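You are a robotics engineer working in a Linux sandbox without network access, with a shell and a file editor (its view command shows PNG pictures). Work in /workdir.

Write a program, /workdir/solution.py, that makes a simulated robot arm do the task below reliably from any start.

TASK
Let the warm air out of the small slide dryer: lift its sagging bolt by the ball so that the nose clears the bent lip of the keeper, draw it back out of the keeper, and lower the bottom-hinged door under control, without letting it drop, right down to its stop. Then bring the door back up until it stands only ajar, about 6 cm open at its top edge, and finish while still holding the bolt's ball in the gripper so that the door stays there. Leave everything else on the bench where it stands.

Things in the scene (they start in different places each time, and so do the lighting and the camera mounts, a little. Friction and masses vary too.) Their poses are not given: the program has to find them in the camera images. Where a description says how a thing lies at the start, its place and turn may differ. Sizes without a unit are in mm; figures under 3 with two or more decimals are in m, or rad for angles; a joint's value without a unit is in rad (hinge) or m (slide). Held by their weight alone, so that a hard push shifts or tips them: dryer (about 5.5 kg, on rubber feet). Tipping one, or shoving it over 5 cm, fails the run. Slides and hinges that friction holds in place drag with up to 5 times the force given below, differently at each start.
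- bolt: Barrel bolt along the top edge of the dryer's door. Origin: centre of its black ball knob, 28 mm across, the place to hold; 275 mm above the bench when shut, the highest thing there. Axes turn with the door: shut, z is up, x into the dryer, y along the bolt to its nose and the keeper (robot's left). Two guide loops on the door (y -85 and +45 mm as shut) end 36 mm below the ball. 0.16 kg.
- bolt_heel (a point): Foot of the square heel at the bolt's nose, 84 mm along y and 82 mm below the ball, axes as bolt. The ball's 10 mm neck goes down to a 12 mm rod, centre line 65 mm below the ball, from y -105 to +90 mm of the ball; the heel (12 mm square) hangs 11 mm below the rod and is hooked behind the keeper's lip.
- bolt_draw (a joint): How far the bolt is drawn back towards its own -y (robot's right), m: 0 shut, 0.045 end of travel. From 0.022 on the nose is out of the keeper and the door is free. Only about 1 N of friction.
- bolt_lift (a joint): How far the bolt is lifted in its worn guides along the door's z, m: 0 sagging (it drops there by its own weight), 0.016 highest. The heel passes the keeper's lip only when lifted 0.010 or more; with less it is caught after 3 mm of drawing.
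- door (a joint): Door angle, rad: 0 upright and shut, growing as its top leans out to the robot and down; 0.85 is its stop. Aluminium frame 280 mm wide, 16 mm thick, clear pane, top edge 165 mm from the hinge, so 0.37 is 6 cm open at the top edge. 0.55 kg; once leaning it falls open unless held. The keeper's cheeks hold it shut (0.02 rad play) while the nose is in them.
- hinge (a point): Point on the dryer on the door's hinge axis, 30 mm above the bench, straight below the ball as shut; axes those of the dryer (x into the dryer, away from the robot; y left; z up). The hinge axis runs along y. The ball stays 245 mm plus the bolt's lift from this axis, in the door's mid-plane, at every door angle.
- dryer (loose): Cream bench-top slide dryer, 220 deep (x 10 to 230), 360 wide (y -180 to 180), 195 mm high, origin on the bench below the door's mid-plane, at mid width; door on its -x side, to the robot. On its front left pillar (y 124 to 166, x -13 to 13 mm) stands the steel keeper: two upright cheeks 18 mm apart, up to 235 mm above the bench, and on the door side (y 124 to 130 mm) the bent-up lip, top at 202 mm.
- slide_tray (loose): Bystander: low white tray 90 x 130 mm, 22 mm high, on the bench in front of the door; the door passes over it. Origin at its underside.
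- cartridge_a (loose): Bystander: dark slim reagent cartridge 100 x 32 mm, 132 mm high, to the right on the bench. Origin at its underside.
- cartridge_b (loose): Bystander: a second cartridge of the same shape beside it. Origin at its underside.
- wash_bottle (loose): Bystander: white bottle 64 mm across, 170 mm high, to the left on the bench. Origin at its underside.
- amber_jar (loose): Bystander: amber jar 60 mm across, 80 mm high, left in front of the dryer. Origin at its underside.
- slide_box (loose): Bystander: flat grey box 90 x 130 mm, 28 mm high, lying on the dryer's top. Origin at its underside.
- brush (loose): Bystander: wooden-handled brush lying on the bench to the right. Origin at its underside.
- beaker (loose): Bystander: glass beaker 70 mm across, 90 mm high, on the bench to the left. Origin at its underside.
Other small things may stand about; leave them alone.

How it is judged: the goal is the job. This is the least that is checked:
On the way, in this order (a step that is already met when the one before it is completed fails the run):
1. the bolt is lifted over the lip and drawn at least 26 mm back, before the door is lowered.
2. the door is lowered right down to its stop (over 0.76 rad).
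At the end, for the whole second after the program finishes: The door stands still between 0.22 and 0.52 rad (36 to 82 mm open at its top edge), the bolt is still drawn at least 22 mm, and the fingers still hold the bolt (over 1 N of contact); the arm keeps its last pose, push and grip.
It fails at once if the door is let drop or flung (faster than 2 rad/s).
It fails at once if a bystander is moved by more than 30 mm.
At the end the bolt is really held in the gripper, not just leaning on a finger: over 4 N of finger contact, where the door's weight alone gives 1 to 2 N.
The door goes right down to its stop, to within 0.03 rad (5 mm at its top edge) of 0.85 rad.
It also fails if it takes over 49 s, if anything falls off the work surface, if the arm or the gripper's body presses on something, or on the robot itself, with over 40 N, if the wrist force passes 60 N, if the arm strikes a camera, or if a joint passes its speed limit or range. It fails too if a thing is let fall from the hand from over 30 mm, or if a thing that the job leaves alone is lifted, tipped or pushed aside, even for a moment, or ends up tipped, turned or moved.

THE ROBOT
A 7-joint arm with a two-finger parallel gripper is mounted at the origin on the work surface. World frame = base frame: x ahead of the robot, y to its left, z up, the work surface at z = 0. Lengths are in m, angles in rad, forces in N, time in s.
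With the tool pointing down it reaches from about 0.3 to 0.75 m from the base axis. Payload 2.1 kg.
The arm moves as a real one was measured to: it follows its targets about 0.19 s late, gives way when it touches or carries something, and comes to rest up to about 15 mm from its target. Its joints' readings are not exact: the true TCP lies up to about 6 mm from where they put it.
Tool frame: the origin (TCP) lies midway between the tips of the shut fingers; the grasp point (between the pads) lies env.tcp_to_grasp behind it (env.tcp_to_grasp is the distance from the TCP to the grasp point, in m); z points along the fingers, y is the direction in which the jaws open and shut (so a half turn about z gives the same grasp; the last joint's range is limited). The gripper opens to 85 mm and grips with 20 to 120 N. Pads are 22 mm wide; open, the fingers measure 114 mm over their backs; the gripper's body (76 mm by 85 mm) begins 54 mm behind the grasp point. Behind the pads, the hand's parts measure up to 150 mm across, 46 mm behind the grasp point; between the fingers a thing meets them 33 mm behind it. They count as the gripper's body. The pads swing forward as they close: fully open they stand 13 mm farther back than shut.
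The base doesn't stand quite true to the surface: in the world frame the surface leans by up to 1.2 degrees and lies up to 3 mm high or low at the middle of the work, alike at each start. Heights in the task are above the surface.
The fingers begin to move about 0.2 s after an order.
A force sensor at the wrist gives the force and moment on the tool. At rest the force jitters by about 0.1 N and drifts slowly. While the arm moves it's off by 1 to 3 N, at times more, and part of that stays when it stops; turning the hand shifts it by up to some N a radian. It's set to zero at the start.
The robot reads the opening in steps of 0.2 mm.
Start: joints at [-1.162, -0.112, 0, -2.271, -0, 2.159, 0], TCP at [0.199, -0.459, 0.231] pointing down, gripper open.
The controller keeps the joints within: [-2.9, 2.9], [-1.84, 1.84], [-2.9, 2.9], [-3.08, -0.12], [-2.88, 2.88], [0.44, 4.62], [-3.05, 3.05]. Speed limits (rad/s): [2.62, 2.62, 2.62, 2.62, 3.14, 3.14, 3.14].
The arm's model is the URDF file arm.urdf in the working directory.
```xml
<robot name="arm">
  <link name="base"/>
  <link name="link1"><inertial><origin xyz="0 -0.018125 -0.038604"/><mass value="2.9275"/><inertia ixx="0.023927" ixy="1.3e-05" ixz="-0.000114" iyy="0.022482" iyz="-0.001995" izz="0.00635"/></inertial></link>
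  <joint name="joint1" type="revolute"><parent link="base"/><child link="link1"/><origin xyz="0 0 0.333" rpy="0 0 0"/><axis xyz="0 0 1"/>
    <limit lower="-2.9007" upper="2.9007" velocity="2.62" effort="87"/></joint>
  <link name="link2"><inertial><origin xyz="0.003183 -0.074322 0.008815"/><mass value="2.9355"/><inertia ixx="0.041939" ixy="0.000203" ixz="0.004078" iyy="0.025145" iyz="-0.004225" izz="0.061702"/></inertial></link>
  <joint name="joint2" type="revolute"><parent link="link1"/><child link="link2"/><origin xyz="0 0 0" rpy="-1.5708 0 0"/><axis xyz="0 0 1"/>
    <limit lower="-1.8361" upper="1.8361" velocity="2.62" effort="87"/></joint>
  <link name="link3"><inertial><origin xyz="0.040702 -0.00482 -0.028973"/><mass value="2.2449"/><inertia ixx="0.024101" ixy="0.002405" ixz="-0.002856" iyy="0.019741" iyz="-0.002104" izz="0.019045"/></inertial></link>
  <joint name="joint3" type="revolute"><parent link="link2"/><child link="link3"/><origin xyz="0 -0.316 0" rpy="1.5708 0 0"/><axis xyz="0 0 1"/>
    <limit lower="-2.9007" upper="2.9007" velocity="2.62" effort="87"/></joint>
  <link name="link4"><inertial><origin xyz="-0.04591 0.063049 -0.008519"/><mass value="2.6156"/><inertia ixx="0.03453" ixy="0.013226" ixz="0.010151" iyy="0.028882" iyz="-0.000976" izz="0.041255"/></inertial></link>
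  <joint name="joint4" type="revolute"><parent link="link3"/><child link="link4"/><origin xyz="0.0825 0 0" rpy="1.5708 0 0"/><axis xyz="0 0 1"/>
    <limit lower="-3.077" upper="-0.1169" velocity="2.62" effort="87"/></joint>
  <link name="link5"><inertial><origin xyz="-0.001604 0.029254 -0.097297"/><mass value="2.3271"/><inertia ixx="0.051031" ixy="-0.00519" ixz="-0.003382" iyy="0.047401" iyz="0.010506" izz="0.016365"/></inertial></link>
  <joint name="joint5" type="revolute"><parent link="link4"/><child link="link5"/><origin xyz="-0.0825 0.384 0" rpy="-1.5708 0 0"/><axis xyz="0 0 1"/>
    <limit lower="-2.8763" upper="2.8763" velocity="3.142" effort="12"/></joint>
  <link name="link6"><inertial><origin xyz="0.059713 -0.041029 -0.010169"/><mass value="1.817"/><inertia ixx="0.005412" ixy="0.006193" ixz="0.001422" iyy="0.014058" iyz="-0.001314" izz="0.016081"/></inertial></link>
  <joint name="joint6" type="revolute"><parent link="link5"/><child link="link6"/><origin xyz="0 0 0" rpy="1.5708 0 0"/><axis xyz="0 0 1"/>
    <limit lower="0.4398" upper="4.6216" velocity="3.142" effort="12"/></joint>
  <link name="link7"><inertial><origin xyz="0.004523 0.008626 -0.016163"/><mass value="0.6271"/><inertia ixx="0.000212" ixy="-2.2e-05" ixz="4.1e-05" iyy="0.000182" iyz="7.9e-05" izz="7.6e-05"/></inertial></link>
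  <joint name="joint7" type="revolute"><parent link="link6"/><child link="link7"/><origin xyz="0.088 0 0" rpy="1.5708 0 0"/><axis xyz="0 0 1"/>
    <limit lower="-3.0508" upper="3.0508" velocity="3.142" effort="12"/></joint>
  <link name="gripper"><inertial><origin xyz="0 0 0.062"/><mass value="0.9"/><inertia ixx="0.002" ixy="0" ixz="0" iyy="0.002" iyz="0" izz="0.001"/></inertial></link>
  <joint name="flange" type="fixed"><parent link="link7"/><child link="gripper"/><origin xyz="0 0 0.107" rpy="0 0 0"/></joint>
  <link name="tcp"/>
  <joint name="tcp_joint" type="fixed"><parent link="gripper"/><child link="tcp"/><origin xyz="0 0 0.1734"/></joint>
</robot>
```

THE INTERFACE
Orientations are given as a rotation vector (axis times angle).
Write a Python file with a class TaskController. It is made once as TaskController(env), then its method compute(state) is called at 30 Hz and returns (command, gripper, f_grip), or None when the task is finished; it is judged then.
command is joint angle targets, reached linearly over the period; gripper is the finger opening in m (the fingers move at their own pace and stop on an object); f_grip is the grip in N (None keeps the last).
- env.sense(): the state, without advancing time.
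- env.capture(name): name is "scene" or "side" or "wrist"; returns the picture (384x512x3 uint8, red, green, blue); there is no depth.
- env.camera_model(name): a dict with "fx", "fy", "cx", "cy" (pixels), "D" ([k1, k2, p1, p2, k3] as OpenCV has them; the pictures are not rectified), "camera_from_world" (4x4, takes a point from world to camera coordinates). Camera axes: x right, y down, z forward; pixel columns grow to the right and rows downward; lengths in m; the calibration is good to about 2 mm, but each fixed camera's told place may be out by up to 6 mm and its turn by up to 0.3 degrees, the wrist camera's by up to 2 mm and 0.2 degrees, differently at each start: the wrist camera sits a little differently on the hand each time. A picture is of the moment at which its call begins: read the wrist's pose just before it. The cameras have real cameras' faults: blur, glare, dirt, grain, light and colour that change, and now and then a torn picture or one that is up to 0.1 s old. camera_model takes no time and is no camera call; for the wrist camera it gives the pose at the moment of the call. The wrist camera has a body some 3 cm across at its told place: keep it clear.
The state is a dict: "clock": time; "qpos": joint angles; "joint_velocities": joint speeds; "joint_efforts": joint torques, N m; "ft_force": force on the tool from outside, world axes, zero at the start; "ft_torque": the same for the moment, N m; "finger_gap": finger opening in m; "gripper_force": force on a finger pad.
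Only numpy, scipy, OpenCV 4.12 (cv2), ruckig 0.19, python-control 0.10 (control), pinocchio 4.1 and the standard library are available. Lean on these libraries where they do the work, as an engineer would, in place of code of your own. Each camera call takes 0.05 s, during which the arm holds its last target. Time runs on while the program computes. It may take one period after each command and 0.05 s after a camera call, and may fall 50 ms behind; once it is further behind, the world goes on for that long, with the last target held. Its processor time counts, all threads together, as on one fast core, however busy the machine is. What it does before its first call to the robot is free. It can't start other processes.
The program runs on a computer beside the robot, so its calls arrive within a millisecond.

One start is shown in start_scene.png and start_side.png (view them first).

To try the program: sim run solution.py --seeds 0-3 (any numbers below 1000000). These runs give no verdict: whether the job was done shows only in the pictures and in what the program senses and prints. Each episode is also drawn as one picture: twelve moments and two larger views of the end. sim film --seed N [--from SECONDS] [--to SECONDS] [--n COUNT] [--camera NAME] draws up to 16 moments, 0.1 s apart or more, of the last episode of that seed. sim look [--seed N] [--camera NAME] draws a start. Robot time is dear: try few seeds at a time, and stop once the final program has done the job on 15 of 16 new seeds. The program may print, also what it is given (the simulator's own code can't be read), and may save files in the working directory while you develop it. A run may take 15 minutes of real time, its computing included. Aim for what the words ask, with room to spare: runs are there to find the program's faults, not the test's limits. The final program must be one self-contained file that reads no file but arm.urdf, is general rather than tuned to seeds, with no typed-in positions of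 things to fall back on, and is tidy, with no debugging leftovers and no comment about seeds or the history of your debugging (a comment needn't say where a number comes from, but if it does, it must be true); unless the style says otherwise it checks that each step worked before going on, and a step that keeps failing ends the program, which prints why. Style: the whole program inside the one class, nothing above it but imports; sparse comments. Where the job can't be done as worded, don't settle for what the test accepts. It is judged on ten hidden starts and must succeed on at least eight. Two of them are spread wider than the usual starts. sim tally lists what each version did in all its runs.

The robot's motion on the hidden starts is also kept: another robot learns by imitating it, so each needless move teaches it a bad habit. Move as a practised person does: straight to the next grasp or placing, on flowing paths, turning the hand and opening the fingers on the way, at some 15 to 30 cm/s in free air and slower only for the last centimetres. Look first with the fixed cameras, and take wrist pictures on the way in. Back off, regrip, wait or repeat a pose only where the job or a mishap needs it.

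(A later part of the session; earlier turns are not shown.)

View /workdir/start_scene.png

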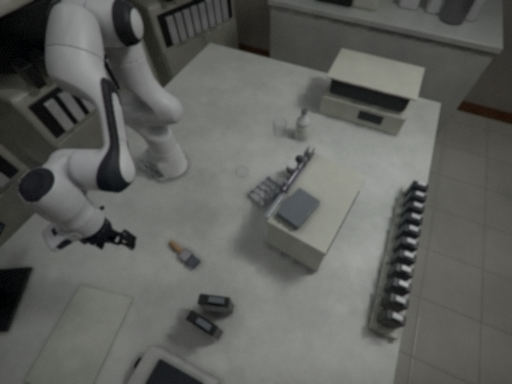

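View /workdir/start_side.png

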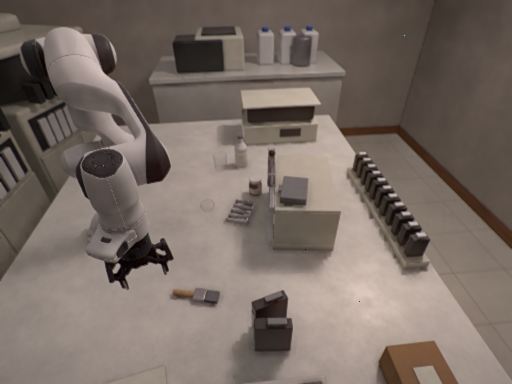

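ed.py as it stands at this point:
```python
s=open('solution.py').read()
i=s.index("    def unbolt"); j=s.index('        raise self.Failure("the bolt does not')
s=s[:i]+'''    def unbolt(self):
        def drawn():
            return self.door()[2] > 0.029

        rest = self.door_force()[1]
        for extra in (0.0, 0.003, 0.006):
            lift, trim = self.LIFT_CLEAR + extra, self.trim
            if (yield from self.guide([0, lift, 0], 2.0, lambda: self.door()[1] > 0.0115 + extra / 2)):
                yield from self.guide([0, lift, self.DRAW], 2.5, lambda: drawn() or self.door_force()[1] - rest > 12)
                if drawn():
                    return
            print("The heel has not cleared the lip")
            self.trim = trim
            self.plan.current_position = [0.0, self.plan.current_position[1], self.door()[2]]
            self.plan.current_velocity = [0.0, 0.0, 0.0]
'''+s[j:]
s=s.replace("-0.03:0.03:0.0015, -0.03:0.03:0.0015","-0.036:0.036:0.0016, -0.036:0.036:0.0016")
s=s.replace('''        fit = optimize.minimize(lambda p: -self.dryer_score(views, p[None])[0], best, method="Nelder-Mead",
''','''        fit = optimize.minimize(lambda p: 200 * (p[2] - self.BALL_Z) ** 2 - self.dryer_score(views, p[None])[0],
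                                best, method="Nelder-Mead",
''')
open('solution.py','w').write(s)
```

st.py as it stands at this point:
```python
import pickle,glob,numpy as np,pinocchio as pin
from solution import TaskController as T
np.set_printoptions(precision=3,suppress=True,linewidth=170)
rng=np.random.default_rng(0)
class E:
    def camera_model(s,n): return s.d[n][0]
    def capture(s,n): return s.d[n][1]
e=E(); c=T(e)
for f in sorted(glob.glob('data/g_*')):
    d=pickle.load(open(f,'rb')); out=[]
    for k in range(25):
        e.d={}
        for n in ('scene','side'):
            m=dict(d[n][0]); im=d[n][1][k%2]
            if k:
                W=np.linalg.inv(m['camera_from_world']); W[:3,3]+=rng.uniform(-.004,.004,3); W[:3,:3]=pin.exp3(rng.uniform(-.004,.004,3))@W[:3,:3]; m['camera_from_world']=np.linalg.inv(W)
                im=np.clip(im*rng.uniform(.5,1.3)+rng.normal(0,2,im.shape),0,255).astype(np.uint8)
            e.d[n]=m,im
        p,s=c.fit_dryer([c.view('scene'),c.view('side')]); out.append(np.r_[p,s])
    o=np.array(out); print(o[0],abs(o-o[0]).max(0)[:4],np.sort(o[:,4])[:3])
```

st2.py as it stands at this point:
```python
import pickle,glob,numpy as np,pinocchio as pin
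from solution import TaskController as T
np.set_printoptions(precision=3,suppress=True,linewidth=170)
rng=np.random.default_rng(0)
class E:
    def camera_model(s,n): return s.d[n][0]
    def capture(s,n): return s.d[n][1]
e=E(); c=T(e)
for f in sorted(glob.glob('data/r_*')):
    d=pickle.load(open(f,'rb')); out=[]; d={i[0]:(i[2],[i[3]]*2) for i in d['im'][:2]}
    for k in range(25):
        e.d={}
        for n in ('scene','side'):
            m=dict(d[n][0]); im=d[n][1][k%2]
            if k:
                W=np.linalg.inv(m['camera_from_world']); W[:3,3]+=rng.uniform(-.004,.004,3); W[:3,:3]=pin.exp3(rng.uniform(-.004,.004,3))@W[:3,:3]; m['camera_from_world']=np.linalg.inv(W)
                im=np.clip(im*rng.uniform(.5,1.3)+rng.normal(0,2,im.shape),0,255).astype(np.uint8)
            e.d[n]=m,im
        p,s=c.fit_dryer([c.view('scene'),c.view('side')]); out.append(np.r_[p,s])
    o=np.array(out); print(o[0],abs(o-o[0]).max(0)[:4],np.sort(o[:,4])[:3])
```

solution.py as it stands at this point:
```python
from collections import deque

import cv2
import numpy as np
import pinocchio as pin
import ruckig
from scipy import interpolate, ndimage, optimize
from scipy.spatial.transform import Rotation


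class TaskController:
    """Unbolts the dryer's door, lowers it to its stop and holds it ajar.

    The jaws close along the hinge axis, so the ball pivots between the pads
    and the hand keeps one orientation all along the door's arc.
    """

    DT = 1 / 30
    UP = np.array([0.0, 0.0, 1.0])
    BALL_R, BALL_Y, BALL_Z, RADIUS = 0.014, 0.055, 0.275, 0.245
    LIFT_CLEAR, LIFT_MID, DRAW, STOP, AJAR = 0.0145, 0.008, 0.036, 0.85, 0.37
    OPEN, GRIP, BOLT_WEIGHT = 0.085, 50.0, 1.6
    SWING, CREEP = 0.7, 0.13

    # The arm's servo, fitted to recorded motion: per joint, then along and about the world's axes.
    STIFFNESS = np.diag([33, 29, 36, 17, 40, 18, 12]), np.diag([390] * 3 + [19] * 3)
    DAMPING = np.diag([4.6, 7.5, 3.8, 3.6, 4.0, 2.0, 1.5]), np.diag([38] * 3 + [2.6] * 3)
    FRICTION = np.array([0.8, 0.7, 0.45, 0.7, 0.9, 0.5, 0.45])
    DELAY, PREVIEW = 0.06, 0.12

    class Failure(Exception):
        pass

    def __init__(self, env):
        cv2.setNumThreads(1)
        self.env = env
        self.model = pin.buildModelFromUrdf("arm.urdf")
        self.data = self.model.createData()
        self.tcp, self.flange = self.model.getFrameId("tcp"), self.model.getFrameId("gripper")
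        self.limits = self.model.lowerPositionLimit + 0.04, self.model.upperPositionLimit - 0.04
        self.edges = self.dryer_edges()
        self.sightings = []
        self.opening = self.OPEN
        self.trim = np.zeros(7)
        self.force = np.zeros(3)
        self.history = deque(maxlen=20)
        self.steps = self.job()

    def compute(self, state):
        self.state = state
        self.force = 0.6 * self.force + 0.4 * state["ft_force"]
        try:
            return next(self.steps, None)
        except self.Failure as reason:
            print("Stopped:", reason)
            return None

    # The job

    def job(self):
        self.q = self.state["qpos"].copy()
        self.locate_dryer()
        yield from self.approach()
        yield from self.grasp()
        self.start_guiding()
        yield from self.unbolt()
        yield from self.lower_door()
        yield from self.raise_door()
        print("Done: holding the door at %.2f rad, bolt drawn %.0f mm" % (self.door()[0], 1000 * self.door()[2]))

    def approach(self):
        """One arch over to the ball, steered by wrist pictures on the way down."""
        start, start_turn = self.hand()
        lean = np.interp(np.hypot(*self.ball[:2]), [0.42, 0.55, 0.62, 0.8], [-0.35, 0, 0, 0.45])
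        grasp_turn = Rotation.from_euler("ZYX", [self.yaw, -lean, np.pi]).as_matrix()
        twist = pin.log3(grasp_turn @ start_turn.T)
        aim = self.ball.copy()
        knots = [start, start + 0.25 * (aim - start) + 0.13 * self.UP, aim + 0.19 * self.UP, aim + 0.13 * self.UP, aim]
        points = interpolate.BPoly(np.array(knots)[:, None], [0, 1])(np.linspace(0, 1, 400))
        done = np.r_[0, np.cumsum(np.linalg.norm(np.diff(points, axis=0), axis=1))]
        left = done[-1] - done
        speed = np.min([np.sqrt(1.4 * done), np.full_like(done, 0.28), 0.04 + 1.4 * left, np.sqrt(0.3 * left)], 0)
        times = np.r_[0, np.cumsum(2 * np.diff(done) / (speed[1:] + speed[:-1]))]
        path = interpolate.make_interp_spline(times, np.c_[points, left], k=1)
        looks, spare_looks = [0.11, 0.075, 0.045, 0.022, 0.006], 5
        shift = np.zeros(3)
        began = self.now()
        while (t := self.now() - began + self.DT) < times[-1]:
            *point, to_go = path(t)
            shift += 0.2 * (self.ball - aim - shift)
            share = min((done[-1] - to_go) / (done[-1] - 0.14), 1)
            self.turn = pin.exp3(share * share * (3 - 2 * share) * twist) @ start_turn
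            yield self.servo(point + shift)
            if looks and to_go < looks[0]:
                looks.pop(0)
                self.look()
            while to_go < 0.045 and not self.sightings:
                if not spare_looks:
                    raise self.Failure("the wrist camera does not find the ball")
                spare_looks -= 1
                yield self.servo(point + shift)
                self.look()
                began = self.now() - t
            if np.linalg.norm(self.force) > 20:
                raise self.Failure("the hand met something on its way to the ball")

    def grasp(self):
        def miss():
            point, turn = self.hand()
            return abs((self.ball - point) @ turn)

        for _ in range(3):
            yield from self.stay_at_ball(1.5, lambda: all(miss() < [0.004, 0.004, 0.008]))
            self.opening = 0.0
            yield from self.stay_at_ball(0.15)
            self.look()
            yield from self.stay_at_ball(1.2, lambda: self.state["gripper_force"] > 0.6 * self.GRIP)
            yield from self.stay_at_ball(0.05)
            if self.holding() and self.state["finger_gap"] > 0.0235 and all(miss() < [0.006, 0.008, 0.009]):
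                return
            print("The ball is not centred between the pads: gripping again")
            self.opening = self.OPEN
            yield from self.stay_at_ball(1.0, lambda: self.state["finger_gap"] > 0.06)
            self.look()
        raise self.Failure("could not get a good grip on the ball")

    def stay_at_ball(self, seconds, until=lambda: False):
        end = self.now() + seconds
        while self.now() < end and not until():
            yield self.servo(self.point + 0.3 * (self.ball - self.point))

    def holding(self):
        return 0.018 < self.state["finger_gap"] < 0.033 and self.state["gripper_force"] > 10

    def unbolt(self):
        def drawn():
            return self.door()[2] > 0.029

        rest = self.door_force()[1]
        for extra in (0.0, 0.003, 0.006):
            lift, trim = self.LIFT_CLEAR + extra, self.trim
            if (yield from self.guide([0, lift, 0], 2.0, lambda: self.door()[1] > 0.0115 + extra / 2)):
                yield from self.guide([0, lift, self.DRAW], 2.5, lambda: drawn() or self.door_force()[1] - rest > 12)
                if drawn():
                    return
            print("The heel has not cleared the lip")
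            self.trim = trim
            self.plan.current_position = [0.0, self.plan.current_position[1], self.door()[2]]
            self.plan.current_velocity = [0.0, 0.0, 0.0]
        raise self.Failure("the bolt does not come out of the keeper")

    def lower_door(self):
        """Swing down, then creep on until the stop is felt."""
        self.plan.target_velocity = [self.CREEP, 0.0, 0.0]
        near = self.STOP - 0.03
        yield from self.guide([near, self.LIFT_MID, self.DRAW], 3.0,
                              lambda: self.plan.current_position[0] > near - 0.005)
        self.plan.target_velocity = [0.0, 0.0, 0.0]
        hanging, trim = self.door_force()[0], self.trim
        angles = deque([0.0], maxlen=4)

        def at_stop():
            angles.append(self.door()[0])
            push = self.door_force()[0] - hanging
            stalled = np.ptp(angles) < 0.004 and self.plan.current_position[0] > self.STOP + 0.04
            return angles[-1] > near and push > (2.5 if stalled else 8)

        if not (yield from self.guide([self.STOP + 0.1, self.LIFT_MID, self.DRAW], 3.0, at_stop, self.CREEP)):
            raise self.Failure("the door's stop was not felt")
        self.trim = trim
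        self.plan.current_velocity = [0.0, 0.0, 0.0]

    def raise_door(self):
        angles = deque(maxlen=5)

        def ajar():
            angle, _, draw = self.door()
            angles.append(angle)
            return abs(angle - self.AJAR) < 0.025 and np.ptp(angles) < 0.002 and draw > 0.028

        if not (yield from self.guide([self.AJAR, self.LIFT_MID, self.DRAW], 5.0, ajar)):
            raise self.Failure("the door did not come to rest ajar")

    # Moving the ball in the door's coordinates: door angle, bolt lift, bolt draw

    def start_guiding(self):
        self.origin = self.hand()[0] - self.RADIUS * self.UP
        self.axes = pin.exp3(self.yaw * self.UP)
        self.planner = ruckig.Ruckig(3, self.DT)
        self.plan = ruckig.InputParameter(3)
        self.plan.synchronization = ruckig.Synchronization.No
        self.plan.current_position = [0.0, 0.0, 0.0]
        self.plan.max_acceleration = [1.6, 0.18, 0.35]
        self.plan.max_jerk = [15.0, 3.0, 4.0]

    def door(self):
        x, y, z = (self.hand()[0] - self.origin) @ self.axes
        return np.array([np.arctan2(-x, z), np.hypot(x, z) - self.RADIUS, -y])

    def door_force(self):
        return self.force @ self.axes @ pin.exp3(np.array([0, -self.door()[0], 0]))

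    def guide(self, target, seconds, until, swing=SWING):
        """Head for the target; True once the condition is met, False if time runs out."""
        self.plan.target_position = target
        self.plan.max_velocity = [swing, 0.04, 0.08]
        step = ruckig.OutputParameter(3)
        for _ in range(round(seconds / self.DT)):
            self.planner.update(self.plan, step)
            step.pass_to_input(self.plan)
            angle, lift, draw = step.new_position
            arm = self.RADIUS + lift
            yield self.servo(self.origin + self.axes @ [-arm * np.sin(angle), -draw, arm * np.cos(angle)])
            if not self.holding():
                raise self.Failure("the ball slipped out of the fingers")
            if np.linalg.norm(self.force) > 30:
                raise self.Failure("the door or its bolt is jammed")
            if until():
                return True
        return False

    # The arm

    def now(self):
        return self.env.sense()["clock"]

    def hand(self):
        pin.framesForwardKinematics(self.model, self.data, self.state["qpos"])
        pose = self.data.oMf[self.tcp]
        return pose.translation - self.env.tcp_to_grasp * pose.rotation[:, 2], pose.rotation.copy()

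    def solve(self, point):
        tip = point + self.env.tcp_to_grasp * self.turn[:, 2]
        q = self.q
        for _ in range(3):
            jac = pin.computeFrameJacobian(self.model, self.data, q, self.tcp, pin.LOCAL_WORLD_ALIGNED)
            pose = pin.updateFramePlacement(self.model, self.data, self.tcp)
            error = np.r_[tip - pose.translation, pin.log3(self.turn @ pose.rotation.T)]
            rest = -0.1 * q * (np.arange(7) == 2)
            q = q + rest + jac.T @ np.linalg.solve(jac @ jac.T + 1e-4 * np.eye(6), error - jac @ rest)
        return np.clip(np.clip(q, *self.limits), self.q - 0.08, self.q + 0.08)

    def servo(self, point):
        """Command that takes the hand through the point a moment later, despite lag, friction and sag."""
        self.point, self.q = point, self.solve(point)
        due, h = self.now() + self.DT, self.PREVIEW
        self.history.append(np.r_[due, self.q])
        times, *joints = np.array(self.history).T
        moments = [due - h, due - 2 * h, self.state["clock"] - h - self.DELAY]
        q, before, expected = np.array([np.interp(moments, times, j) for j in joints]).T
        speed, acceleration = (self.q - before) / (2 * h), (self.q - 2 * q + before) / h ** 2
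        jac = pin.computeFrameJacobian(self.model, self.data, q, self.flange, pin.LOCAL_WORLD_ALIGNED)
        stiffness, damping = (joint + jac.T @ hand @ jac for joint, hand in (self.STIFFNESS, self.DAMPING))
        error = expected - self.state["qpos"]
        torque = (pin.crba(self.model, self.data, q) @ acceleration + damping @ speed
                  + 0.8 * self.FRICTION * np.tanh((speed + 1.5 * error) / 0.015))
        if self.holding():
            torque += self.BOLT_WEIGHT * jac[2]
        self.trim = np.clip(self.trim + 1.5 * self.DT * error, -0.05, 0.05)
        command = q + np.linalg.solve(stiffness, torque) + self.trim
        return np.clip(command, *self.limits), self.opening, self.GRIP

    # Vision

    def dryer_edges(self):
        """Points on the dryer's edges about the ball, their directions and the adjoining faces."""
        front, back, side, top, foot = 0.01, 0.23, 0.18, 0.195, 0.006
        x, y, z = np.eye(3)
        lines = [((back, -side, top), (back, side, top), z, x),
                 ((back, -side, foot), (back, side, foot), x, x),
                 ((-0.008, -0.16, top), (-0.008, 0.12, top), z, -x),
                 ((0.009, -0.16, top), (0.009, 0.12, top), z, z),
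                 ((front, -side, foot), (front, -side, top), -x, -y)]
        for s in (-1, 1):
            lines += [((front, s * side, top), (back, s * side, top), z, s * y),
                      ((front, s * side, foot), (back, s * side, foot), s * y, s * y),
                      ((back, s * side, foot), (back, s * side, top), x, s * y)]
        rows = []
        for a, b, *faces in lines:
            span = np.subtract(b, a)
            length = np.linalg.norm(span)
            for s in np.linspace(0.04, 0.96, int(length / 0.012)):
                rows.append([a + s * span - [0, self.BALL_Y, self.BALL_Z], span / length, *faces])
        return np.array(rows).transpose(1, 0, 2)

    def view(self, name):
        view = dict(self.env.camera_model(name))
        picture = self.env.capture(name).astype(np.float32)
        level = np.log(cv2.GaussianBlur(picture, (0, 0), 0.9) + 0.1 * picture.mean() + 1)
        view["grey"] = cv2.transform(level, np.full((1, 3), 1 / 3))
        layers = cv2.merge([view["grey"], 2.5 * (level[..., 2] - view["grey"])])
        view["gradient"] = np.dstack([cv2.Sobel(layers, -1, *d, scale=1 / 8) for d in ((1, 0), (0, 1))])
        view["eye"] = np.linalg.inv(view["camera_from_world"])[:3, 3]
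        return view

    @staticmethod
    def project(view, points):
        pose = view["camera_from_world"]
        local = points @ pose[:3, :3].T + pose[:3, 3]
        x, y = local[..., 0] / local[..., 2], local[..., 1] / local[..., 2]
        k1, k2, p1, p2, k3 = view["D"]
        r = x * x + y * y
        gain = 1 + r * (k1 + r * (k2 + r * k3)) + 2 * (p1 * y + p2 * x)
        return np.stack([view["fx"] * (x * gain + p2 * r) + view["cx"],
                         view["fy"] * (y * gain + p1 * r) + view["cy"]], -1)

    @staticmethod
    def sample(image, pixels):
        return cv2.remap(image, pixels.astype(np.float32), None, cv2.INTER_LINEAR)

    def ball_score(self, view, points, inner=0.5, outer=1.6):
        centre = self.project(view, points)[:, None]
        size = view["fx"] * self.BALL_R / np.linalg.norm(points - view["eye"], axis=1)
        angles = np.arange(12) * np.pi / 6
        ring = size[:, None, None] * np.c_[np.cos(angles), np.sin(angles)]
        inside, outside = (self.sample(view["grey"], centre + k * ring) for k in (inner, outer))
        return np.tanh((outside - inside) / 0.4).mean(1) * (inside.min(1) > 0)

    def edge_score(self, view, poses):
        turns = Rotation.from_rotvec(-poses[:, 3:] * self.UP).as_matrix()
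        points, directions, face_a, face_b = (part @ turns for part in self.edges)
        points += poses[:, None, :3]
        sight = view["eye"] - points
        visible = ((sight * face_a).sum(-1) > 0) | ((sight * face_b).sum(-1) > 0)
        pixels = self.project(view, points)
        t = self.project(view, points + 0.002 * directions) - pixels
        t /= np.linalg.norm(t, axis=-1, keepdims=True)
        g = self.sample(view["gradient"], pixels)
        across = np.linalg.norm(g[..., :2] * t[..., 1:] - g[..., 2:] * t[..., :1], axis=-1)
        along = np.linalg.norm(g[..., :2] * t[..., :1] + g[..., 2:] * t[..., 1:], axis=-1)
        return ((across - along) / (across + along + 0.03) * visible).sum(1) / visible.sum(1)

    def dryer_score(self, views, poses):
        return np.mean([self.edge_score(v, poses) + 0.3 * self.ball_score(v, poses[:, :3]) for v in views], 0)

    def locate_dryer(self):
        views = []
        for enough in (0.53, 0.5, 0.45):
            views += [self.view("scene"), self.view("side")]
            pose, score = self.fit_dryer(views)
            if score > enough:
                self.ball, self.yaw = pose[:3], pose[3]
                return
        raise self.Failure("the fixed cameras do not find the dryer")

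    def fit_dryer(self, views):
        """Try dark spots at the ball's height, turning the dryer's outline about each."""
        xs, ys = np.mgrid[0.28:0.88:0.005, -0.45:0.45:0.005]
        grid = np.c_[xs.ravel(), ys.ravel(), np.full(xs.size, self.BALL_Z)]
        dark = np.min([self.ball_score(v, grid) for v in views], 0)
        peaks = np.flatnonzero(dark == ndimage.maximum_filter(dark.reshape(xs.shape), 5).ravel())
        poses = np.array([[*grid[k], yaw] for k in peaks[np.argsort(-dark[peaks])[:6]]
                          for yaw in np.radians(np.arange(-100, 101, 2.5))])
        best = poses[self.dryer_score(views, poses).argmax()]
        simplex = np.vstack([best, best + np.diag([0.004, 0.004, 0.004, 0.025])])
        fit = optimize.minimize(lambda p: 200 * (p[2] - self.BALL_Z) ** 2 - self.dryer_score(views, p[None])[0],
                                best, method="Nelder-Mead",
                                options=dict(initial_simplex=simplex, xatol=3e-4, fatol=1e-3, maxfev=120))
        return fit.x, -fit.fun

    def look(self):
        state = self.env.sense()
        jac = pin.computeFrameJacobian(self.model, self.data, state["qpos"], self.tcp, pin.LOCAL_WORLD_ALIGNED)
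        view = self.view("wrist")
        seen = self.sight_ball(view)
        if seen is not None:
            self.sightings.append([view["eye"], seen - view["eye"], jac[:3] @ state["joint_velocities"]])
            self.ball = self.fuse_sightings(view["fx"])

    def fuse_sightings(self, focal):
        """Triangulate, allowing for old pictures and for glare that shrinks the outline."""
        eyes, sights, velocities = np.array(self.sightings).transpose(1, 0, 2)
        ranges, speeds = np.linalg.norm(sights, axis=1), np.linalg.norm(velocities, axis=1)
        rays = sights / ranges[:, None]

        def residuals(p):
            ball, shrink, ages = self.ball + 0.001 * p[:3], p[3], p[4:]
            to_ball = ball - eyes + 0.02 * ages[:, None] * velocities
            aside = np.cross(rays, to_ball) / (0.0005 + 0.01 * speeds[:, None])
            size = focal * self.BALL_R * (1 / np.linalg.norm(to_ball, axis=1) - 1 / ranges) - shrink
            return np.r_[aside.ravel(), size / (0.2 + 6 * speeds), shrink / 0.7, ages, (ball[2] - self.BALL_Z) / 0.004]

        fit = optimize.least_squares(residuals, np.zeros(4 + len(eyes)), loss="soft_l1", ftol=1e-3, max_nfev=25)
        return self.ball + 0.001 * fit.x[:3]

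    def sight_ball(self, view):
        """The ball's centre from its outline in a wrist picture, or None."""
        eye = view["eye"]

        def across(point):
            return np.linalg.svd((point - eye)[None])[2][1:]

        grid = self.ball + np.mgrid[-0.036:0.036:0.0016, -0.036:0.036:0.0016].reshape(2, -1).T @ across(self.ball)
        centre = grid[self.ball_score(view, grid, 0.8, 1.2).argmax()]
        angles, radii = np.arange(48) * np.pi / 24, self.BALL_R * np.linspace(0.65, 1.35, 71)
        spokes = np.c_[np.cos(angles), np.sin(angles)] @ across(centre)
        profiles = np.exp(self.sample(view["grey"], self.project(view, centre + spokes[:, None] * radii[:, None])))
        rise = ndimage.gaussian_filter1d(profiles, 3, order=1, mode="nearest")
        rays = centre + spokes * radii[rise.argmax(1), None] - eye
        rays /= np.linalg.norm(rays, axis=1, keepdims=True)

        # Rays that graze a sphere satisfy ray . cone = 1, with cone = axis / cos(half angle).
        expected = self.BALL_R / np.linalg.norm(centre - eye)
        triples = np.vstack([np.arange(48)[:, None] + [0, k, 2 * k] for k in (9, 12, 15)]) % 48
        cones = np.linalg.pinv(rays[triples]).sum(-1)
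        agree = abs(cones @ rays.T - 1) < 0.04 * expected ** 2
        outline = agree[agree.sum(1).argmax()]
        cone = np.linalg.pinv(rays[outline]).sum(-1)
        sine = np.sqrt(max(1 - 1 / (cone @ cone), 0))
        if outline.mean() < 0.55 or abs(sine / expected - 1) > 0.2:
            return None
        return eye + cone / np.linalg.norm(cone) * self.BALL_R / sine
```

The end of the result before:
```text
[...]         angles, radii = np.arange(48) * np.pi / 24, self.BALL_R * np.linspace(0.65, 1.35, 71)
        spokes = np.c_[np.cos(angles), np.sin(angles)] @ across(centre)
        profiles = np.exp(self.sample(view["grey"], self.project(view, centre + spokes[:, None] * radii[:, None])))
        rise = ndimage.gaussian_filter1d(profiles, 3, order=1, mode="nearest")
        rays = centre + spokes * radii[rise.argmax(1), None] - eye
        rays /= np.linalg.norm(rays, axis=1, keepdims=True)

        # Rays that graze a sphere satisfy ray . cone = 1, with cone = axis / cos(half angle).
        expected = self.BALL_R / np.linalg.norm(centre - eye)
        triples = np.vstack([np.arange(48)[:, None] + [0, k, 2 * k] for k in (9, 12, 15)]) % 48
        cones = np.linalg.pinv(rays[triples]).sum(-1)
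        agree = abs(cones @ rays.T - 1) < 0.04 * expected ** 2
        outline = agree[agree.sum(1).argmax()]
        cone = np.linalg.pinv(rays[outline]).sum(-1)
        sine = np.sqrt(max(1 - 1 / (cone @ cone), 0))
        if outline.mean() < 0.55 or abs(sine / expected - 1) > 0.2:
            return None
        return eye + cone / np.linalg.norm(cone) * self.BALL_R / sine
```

```bash
cd /workdir; cat > ed.py <<'E'
s=open('solution.py').read()
i=s.index("    def dryer_score"); j=s.index('    def look(')
s=s[:i]+'''    def best_pose(self, view, poses):
        scores = self.edge_score(view, poses) + 0.3 * self.ball_score(view, poses[:, :3])
        return poses[scores.argmax()], scores.max()

    def locate_dryer(self):
        for enough in (0.55, 0.52, 0.49, 0.46):
            pose, score = self.fit_dryer([self.view("scene"), self.view("side")])
            if score > enough:
                self.ball, self.yaw = pose[:3], pose[3]
                return
        raise self.Failure("the fixed cameras do not find the dryer")

    def fit_dryer(self, views):
        """Try dark spots at the ball's height, turning the dryer's outline about each."""
        xs, ys = np.mgrid[0.28:0.88:0.005, -0.45:0.45:0.005]
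        grid = np.c_[xs.ravel(), ys.ravel(), np.full(xs.size, self.BALL_Z)]
        darks = [self.ball_score(view, grid).reshape(xs.shape) for view in views]
        yaws = np.radians(np.arange(-90, 91, 3))
        guesses = []
        for view, dark, other in zip(views, darks, darks[::-1]):
            peaks = (dark == ndimage.maximum_filter(dark, 5)) * np.minimum(dark, ndimage.maximum_filter(other, 9))
            poses = [[*grid[k], yaw] for k in np.argsort(-peaks.ravel())[:5] for yaw in yaws]
            guesses.append(self.best_pose(view, np.array(poses)))
        guess = max(guesses, key=lambda g: g[1])[0]

        # Each camera has its own calibration error, so each refines the pose by itself.
        steps = np.mgrid[-2:3, -2:3, 0:1, -1:2].reshape(4, -1).T * [1, 1, 1, 7]
        fits = []
        for view in views:
            pose, score = self.best_pose(view, guess + 0.004 * np.mgrid[-6:7, -7:8, 0:1, 0:1].reshape(4, -1).T)
            for size in (0.003, 0.0016, 0.0008):
                pose, score = self.best_pose(view, pose + size * steps)
            fits.append((pose, score))
        poses, scores = zip(*fits)
        return np.average(poses, 0, np.exp(8 * np.array(scores))), np.mean(scores)

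'''+s[j:]
open('solution.py','w').write(s)
E
python ed.py; time python st.py; python st2.py
```

```text
[ 0.607 -0.109  0.275 -0.853  0.816] [0.008 0.005 0.    0.006] [0.754 0.758 0.761]
[ 0.548  0.022  0.275 -0.043  0.627] [0.006 0.007 0.    0.007] [0.558 0.562 0.576]
[ 0.682 -0.068  0.275  0.271  0.764] [0.006 0.007 0.    0.007] [0.729 0.731 0.734]
[0.644 0.09  0.275 0.555 0.688] [0.009 0.01  0.    0.013] [0.63  0.633 0.638]
[ 0.631 -0.013  0.275  0.002  0.683] [0.005 0.008 0.    0.017] [0.621 0.624 0.625]
[0.595 0.075 0.275 0.01  0.674] [0.008 0.01  0.    0.028] [0.604 0.606 0.616]
[ 0.537 -0.077  0.275  0.012  0.687] [0.006 0.007 0.    0.021] [0.606 0.629 0.633]
[0.648 0.141 0.275 0.095 0.716] [0.007 0.008 0.    0.012] [0.629 0.639 0.643]
[ 0.515 -0.147  0.275  0.545  0.686] [0.007 0.006 0.    0.036] [0.604 0.638 0.643]
[ 0.659  0.131  0.275 -0.109  0.667] [0.007 0.009 0.    0.013] [0.617 0.618 0.625]
[ 0.539 -0.019  0.275 -0.503  0.748] [0.005 0.008 0.    0.008] [0.608 0.652 0.662]
[ 0.673 -0.064  0.275 -0.332  0.766] [0.007 0.008 0.    0.01 ] [0.705 0.721 0.735]
[ 0.617  0.177  0.275 -0.185  0.692] [0.006 0.009 0.    0.015] [0.5   0.535 0.535]
[0.584 0.017 0.275 0.143 0.673] [0.007 0.007 0.    0.015] [0.605 0.614 0.623]
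[ 0.627 -0.118  0.275  0.097  0.713] [0.007 0.006 0.    0.016] [0.669 0.672 0.675]
[0.653 0.253 0.275 0.401 0.686] [0.009 0.009 0.    0.006] [0.646 0.649 0.653]

real	0m29.180s
user	0m27.104s
sys	0m2.616s
```

```bash
cd /workdir; for s in 200-203 204-207; do sim run solution.py --seeds $s | grep -v -e printed: -e picture; done
```

```text
seed 200: ran (11.87 s, 0.11 s of it while the program computed)
  peaks (forces smoothed over 0.04 s; joint_speed as a share of its limit): {'wrist_N': 5.59, 'joint_speed': 0.25}
    Done: holding the door at 0.38 rad, bolt drawn 40 mm
seed 201: ran (11.59 s, 0.06 s of it while the program computed)
  peaks (forces smoothed over 0.04 s; joint_speed as a share of its limit): {'wrist_N': 5.79, 'joint_speed': 0.27}
    Done: holding the door at 0.38 rad, bolt drawn 38 mm
seed 202: ran (11.12 s, 0.12 s of it while the program computed)
  peaks (forces smoothed over 0.04 s; joint_speed as a share of its limit): {'wrist_N': 5.01, 'joint_speed': 0.24}
    Done: holding the door at 0.38 rad, bolt drawn 38 mm
seed 203: ran (11.7 s, 0.07 s of it while the program computed)
  peaks (forces smoothed over 0.04 s; joint_speed as a share of its limit): {'wrist_N': 4.43, 'joint_speed': 0.29}
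    Done: holding the door at 0.39 rad, bolt drawn 35 mm
4 run
seed 204: ran (11.72 s, 0.05 s of it while the program computed)
  peaks (forces smoothed over 0.04 s; joint_speed as a share of its limit): {'wrist_N': 5.75, 'joint_speed': 0.29}
    Done: holding the door at 0.38 rad, bolt drawn 38 mm
seed 205: ran (11.61 s, 0.11 s of it while the program computed)
  peaks (forces smoothed over 0.04 s; joint_speed as a share of its limit): {'wrist_N': 4.13, 'joint_speed': 0.28}
    Done: holding the door at 0.38 rad, bolt drawn 37 mm
seed 206: ran (11.32 s, 0.05 s of it while the program computed)
  peaks (forces smoothed over 0.04 s; joint_speed as a share of its limit): {'wrist_N': 4.27, 'joint_speed': 0.28}
    Done: holding the door at 0.38 rad, bolt drawn 35 mm
seed 207: ran (11.63 s, 0.07 s of it while the program computed)
  peaks (forces smoothed over 0.04 s; joint_speed as a share of its limit): {'wrist_N': 4.32, 'joint_speed': 0.26}
    Done: holding the door at 0.38 rad, bolt drawn 37 mm
4 run
```

```bash
cd /workdir; for s in 208-211 212-215; do sim run solution.py --seeds $s | grep -v -e printed: -e picture; done
python -c "
import cv2,glob,numpy as np
t=[cv2.resize(cv2.imread(glob.glob('pics/film_*_%d.png'%s)[0])[675:],(660,248),interpolation=cv2.INTER_AREA) for s in range(200,216)]; t+=[0*t[0]]*2
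cv2.imwrite('pics/ends.png',np.vstack([np.hstack(t[i:i+3]) for i in range(0,18,3)]))"
sim film --seed 203 --from 3.5 --to 11 --n 16 --camera side; sim tally
```

View /workdir/pics/ends.png

```text
seed 208: ran (11.83 s, 0.07 s of it while the program computed)
  peaks (forces smoothed over 0.04 s; joint_speed as a share of its limit): {'wrist_N': 4.46, 'joint_speed': 0.26}
    Done: holding the door at 0.38 rad, bolt drawn 38 mm
seed 209: ran (11.58 s, 0.05 s of it while the program computed)
  peaks (forces smoothed over 0.04 s; joint_speed as a share of its limit): {'wrist_N': 4.42, 'joint_speed': 0.27}
    Done: holding the door at 0.38 rad, bolt drawn 39 mm
seed 210: ran (11.42 s, 0.06 s of it while the program computed)
  peaks (forces smoothed over 0.04 s; joint_speed as a share of its limit): {'wrist_N': 5.51, 'joint_speed': 0.24}
    Done: holding the door at 0.38 rad, bolt drawn 39 mm
seed 211: ran (11.29 s, 0.06 s of it while the program computed)
  peaks (forces smoothed over 0.04 s; joint_speed as a share of its limit): {'wrist_N': 4.42, 'joint_speed': 0.27}
    Done: holding the door at 0.38 rad, bolt drawn 39 mm
4 run
seed 212: ran (11.52 s, 0.05 s of it while the program computed)
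  peaks (forces smoothed over 0.04 s; joint_speed as a share of its limit): {'wrist_N': 5.26, 'joint_speed': 0.29}
    Done: holding the door at 0.38 rad, bolt drawn 38 mm
seed 213: ran (11.6 s, 0.07 s of it while the program computed)
  peaks (forces smoothed over 0.04 s; joint_speed as a share of its limit): {'wrist_N': 4.88, 'joint_speed': 0.25}
    Done: holding the door at 0.38 rad, bolt drawn 37 mm
seed 214: ran (11.66 s, 0.09 s of it while the program computed)
  peaks (forces smoothed over 0.04 s; joint_speed as a share of its limit): {'wrist_N': 5.85, 'joint_speed': 0.28}
    Done: holding the door at 0.38 rad, bolt drawn 37 mm
seed 215: ran (11.03 s, 0.07 s of it while the program computed)
  peaks (forces smoothed over 0.04 s; joint_speed as a share of its limit): {'wrist_N': 5.04, 'joint_speed': 0.24}
    Done: holding the door at 0.38 rad, bolt drawn 37 mm
4 run
picture: /workdir/pics/part_0_203.png
version 1, grab.py: 8 runs, on seeds 0-7; peak wrist force 0 N, highest fall 0 mm, largest shift of a thing to be left alone 0 mm
version 2, dev.py: 2 runs, on seeds 0-1; peak wrist force 22 N, highest fall 0 mm, largest shift of a thing to be left alone 1 mm
version 3, dev.py: 3 runs, on seeds 0-2; peak wrist force 16 N, highest fall 0 mm, largest shift of a thing to be left alone 1 mm
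version 4, dev.py: 3 runs, on seeds 3-5; peak wrist force 5 N, highest fall 0 mm, largest shift of a thing to be left alone 0 mm
version 5, fault.py: 1 runs, on seeds 6; peak wrist force 19 N, highest fall 0 mm, largest shift of a thing to be left alone 2 mm
version 6, fault.py: 1 runs, on seeds 6; peak wrist force 16 N, highest fall 0 mm, largest shift of a thing to be left alone 0 mm
version 7, dev.py: 8 runs, on seeds 100-107; peak wrist force 6 N, highest fall 0 mm, largest shift of a thing to be left alone 0 mm
version 8, solution.py as it stands: 16 runs, on seeds 200-215; peak wrist force 6 N, highest fall 0 mm, largest shift of a thing to be left alone 0 mm
```

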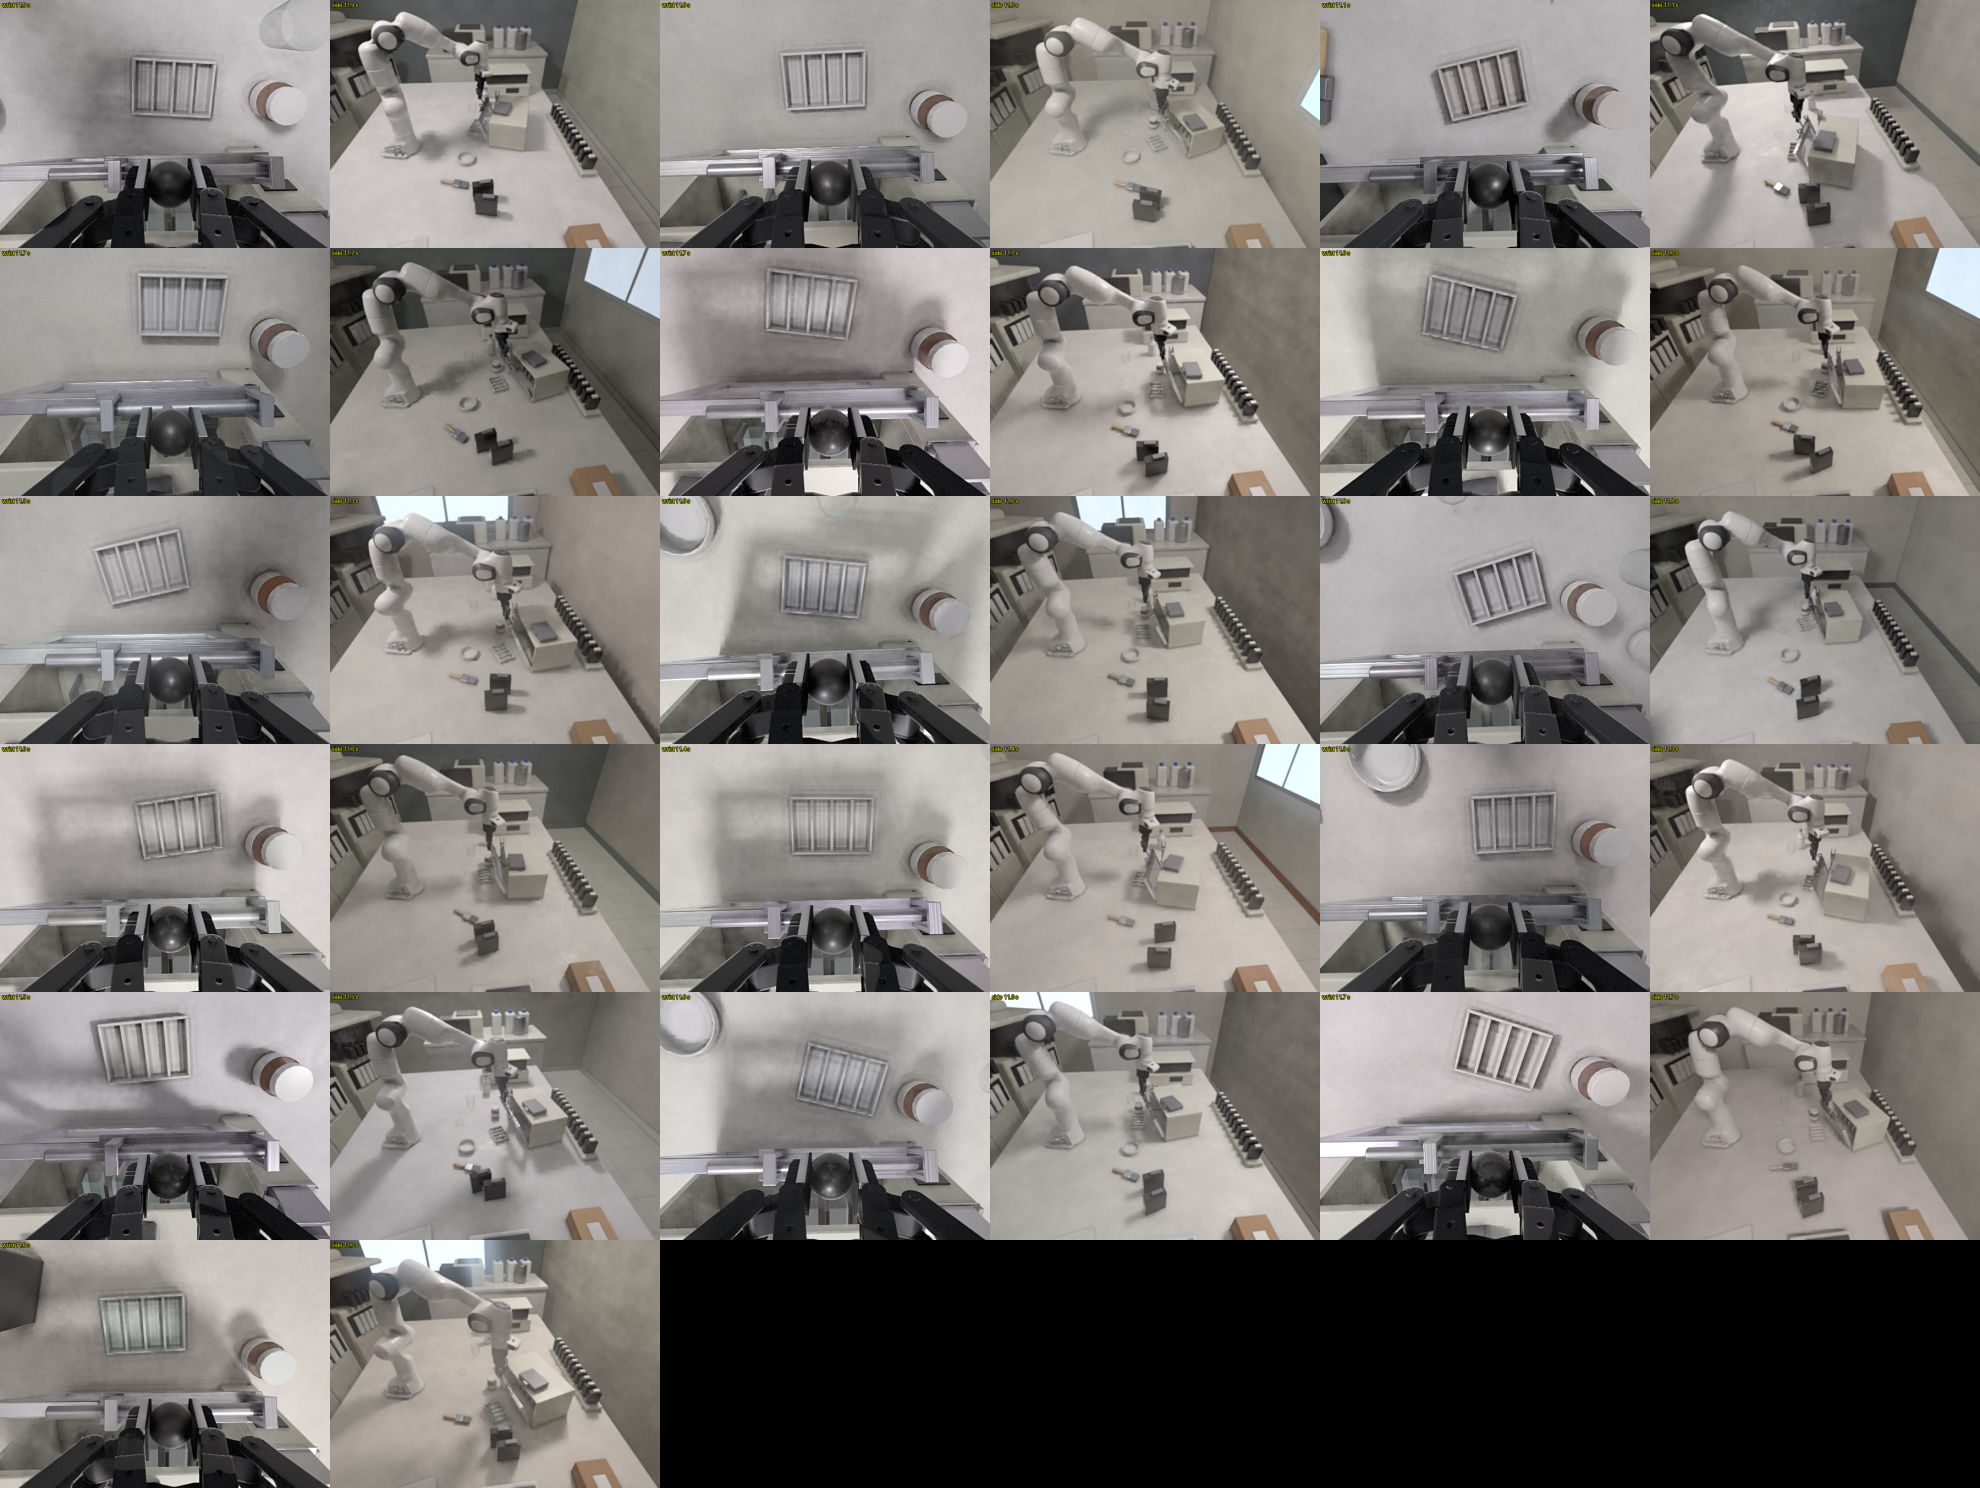

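View /workdir/pics/part_0_203.png

```bash
cd /workdir; sim tally | tail -1; grep -n -i -E "seed|debug|pickle|open\(" solution.py
```

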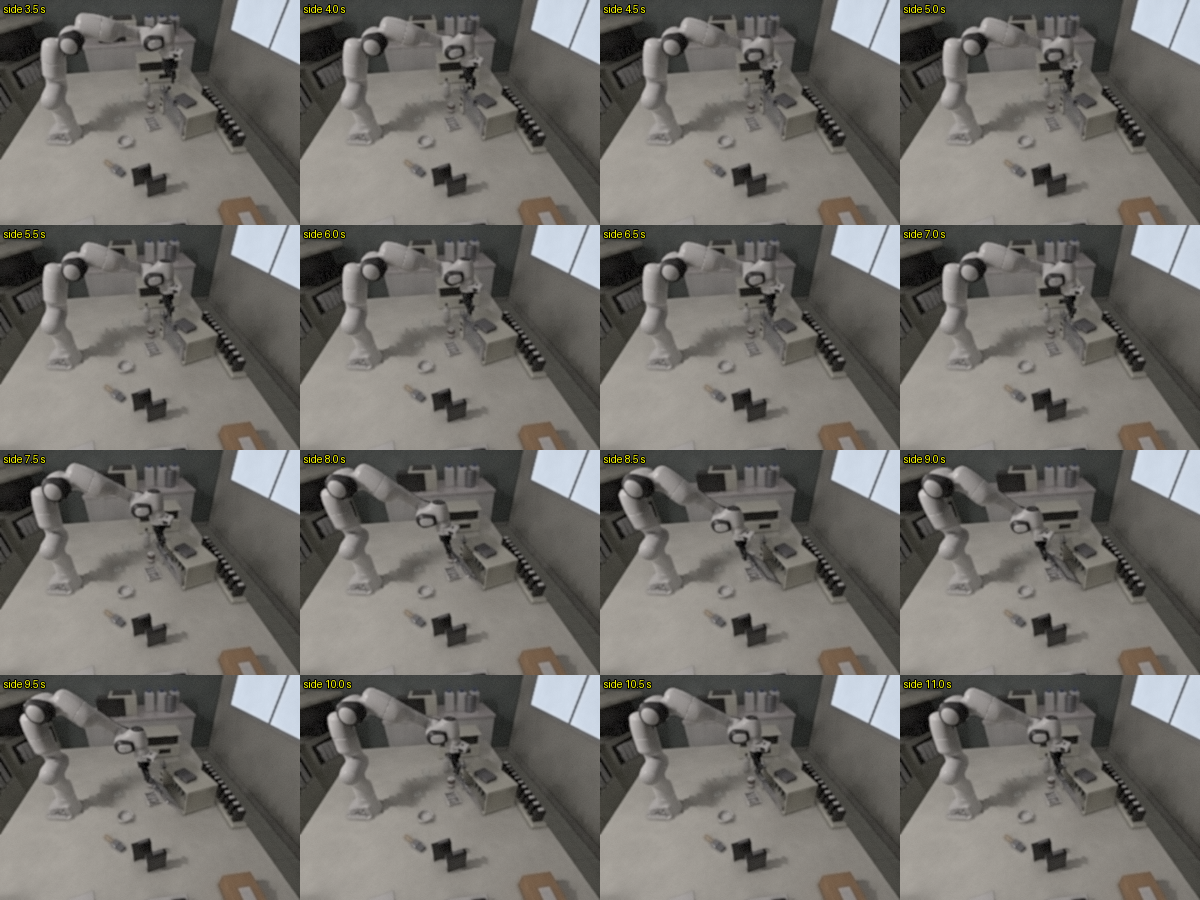

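```text
version 8, solution.py as it stands: 16 runs, on seeds 200-215; peak wrist force 6 N, highest fall 0 mm, largest shift of a thing to be left alone 0 mm
```

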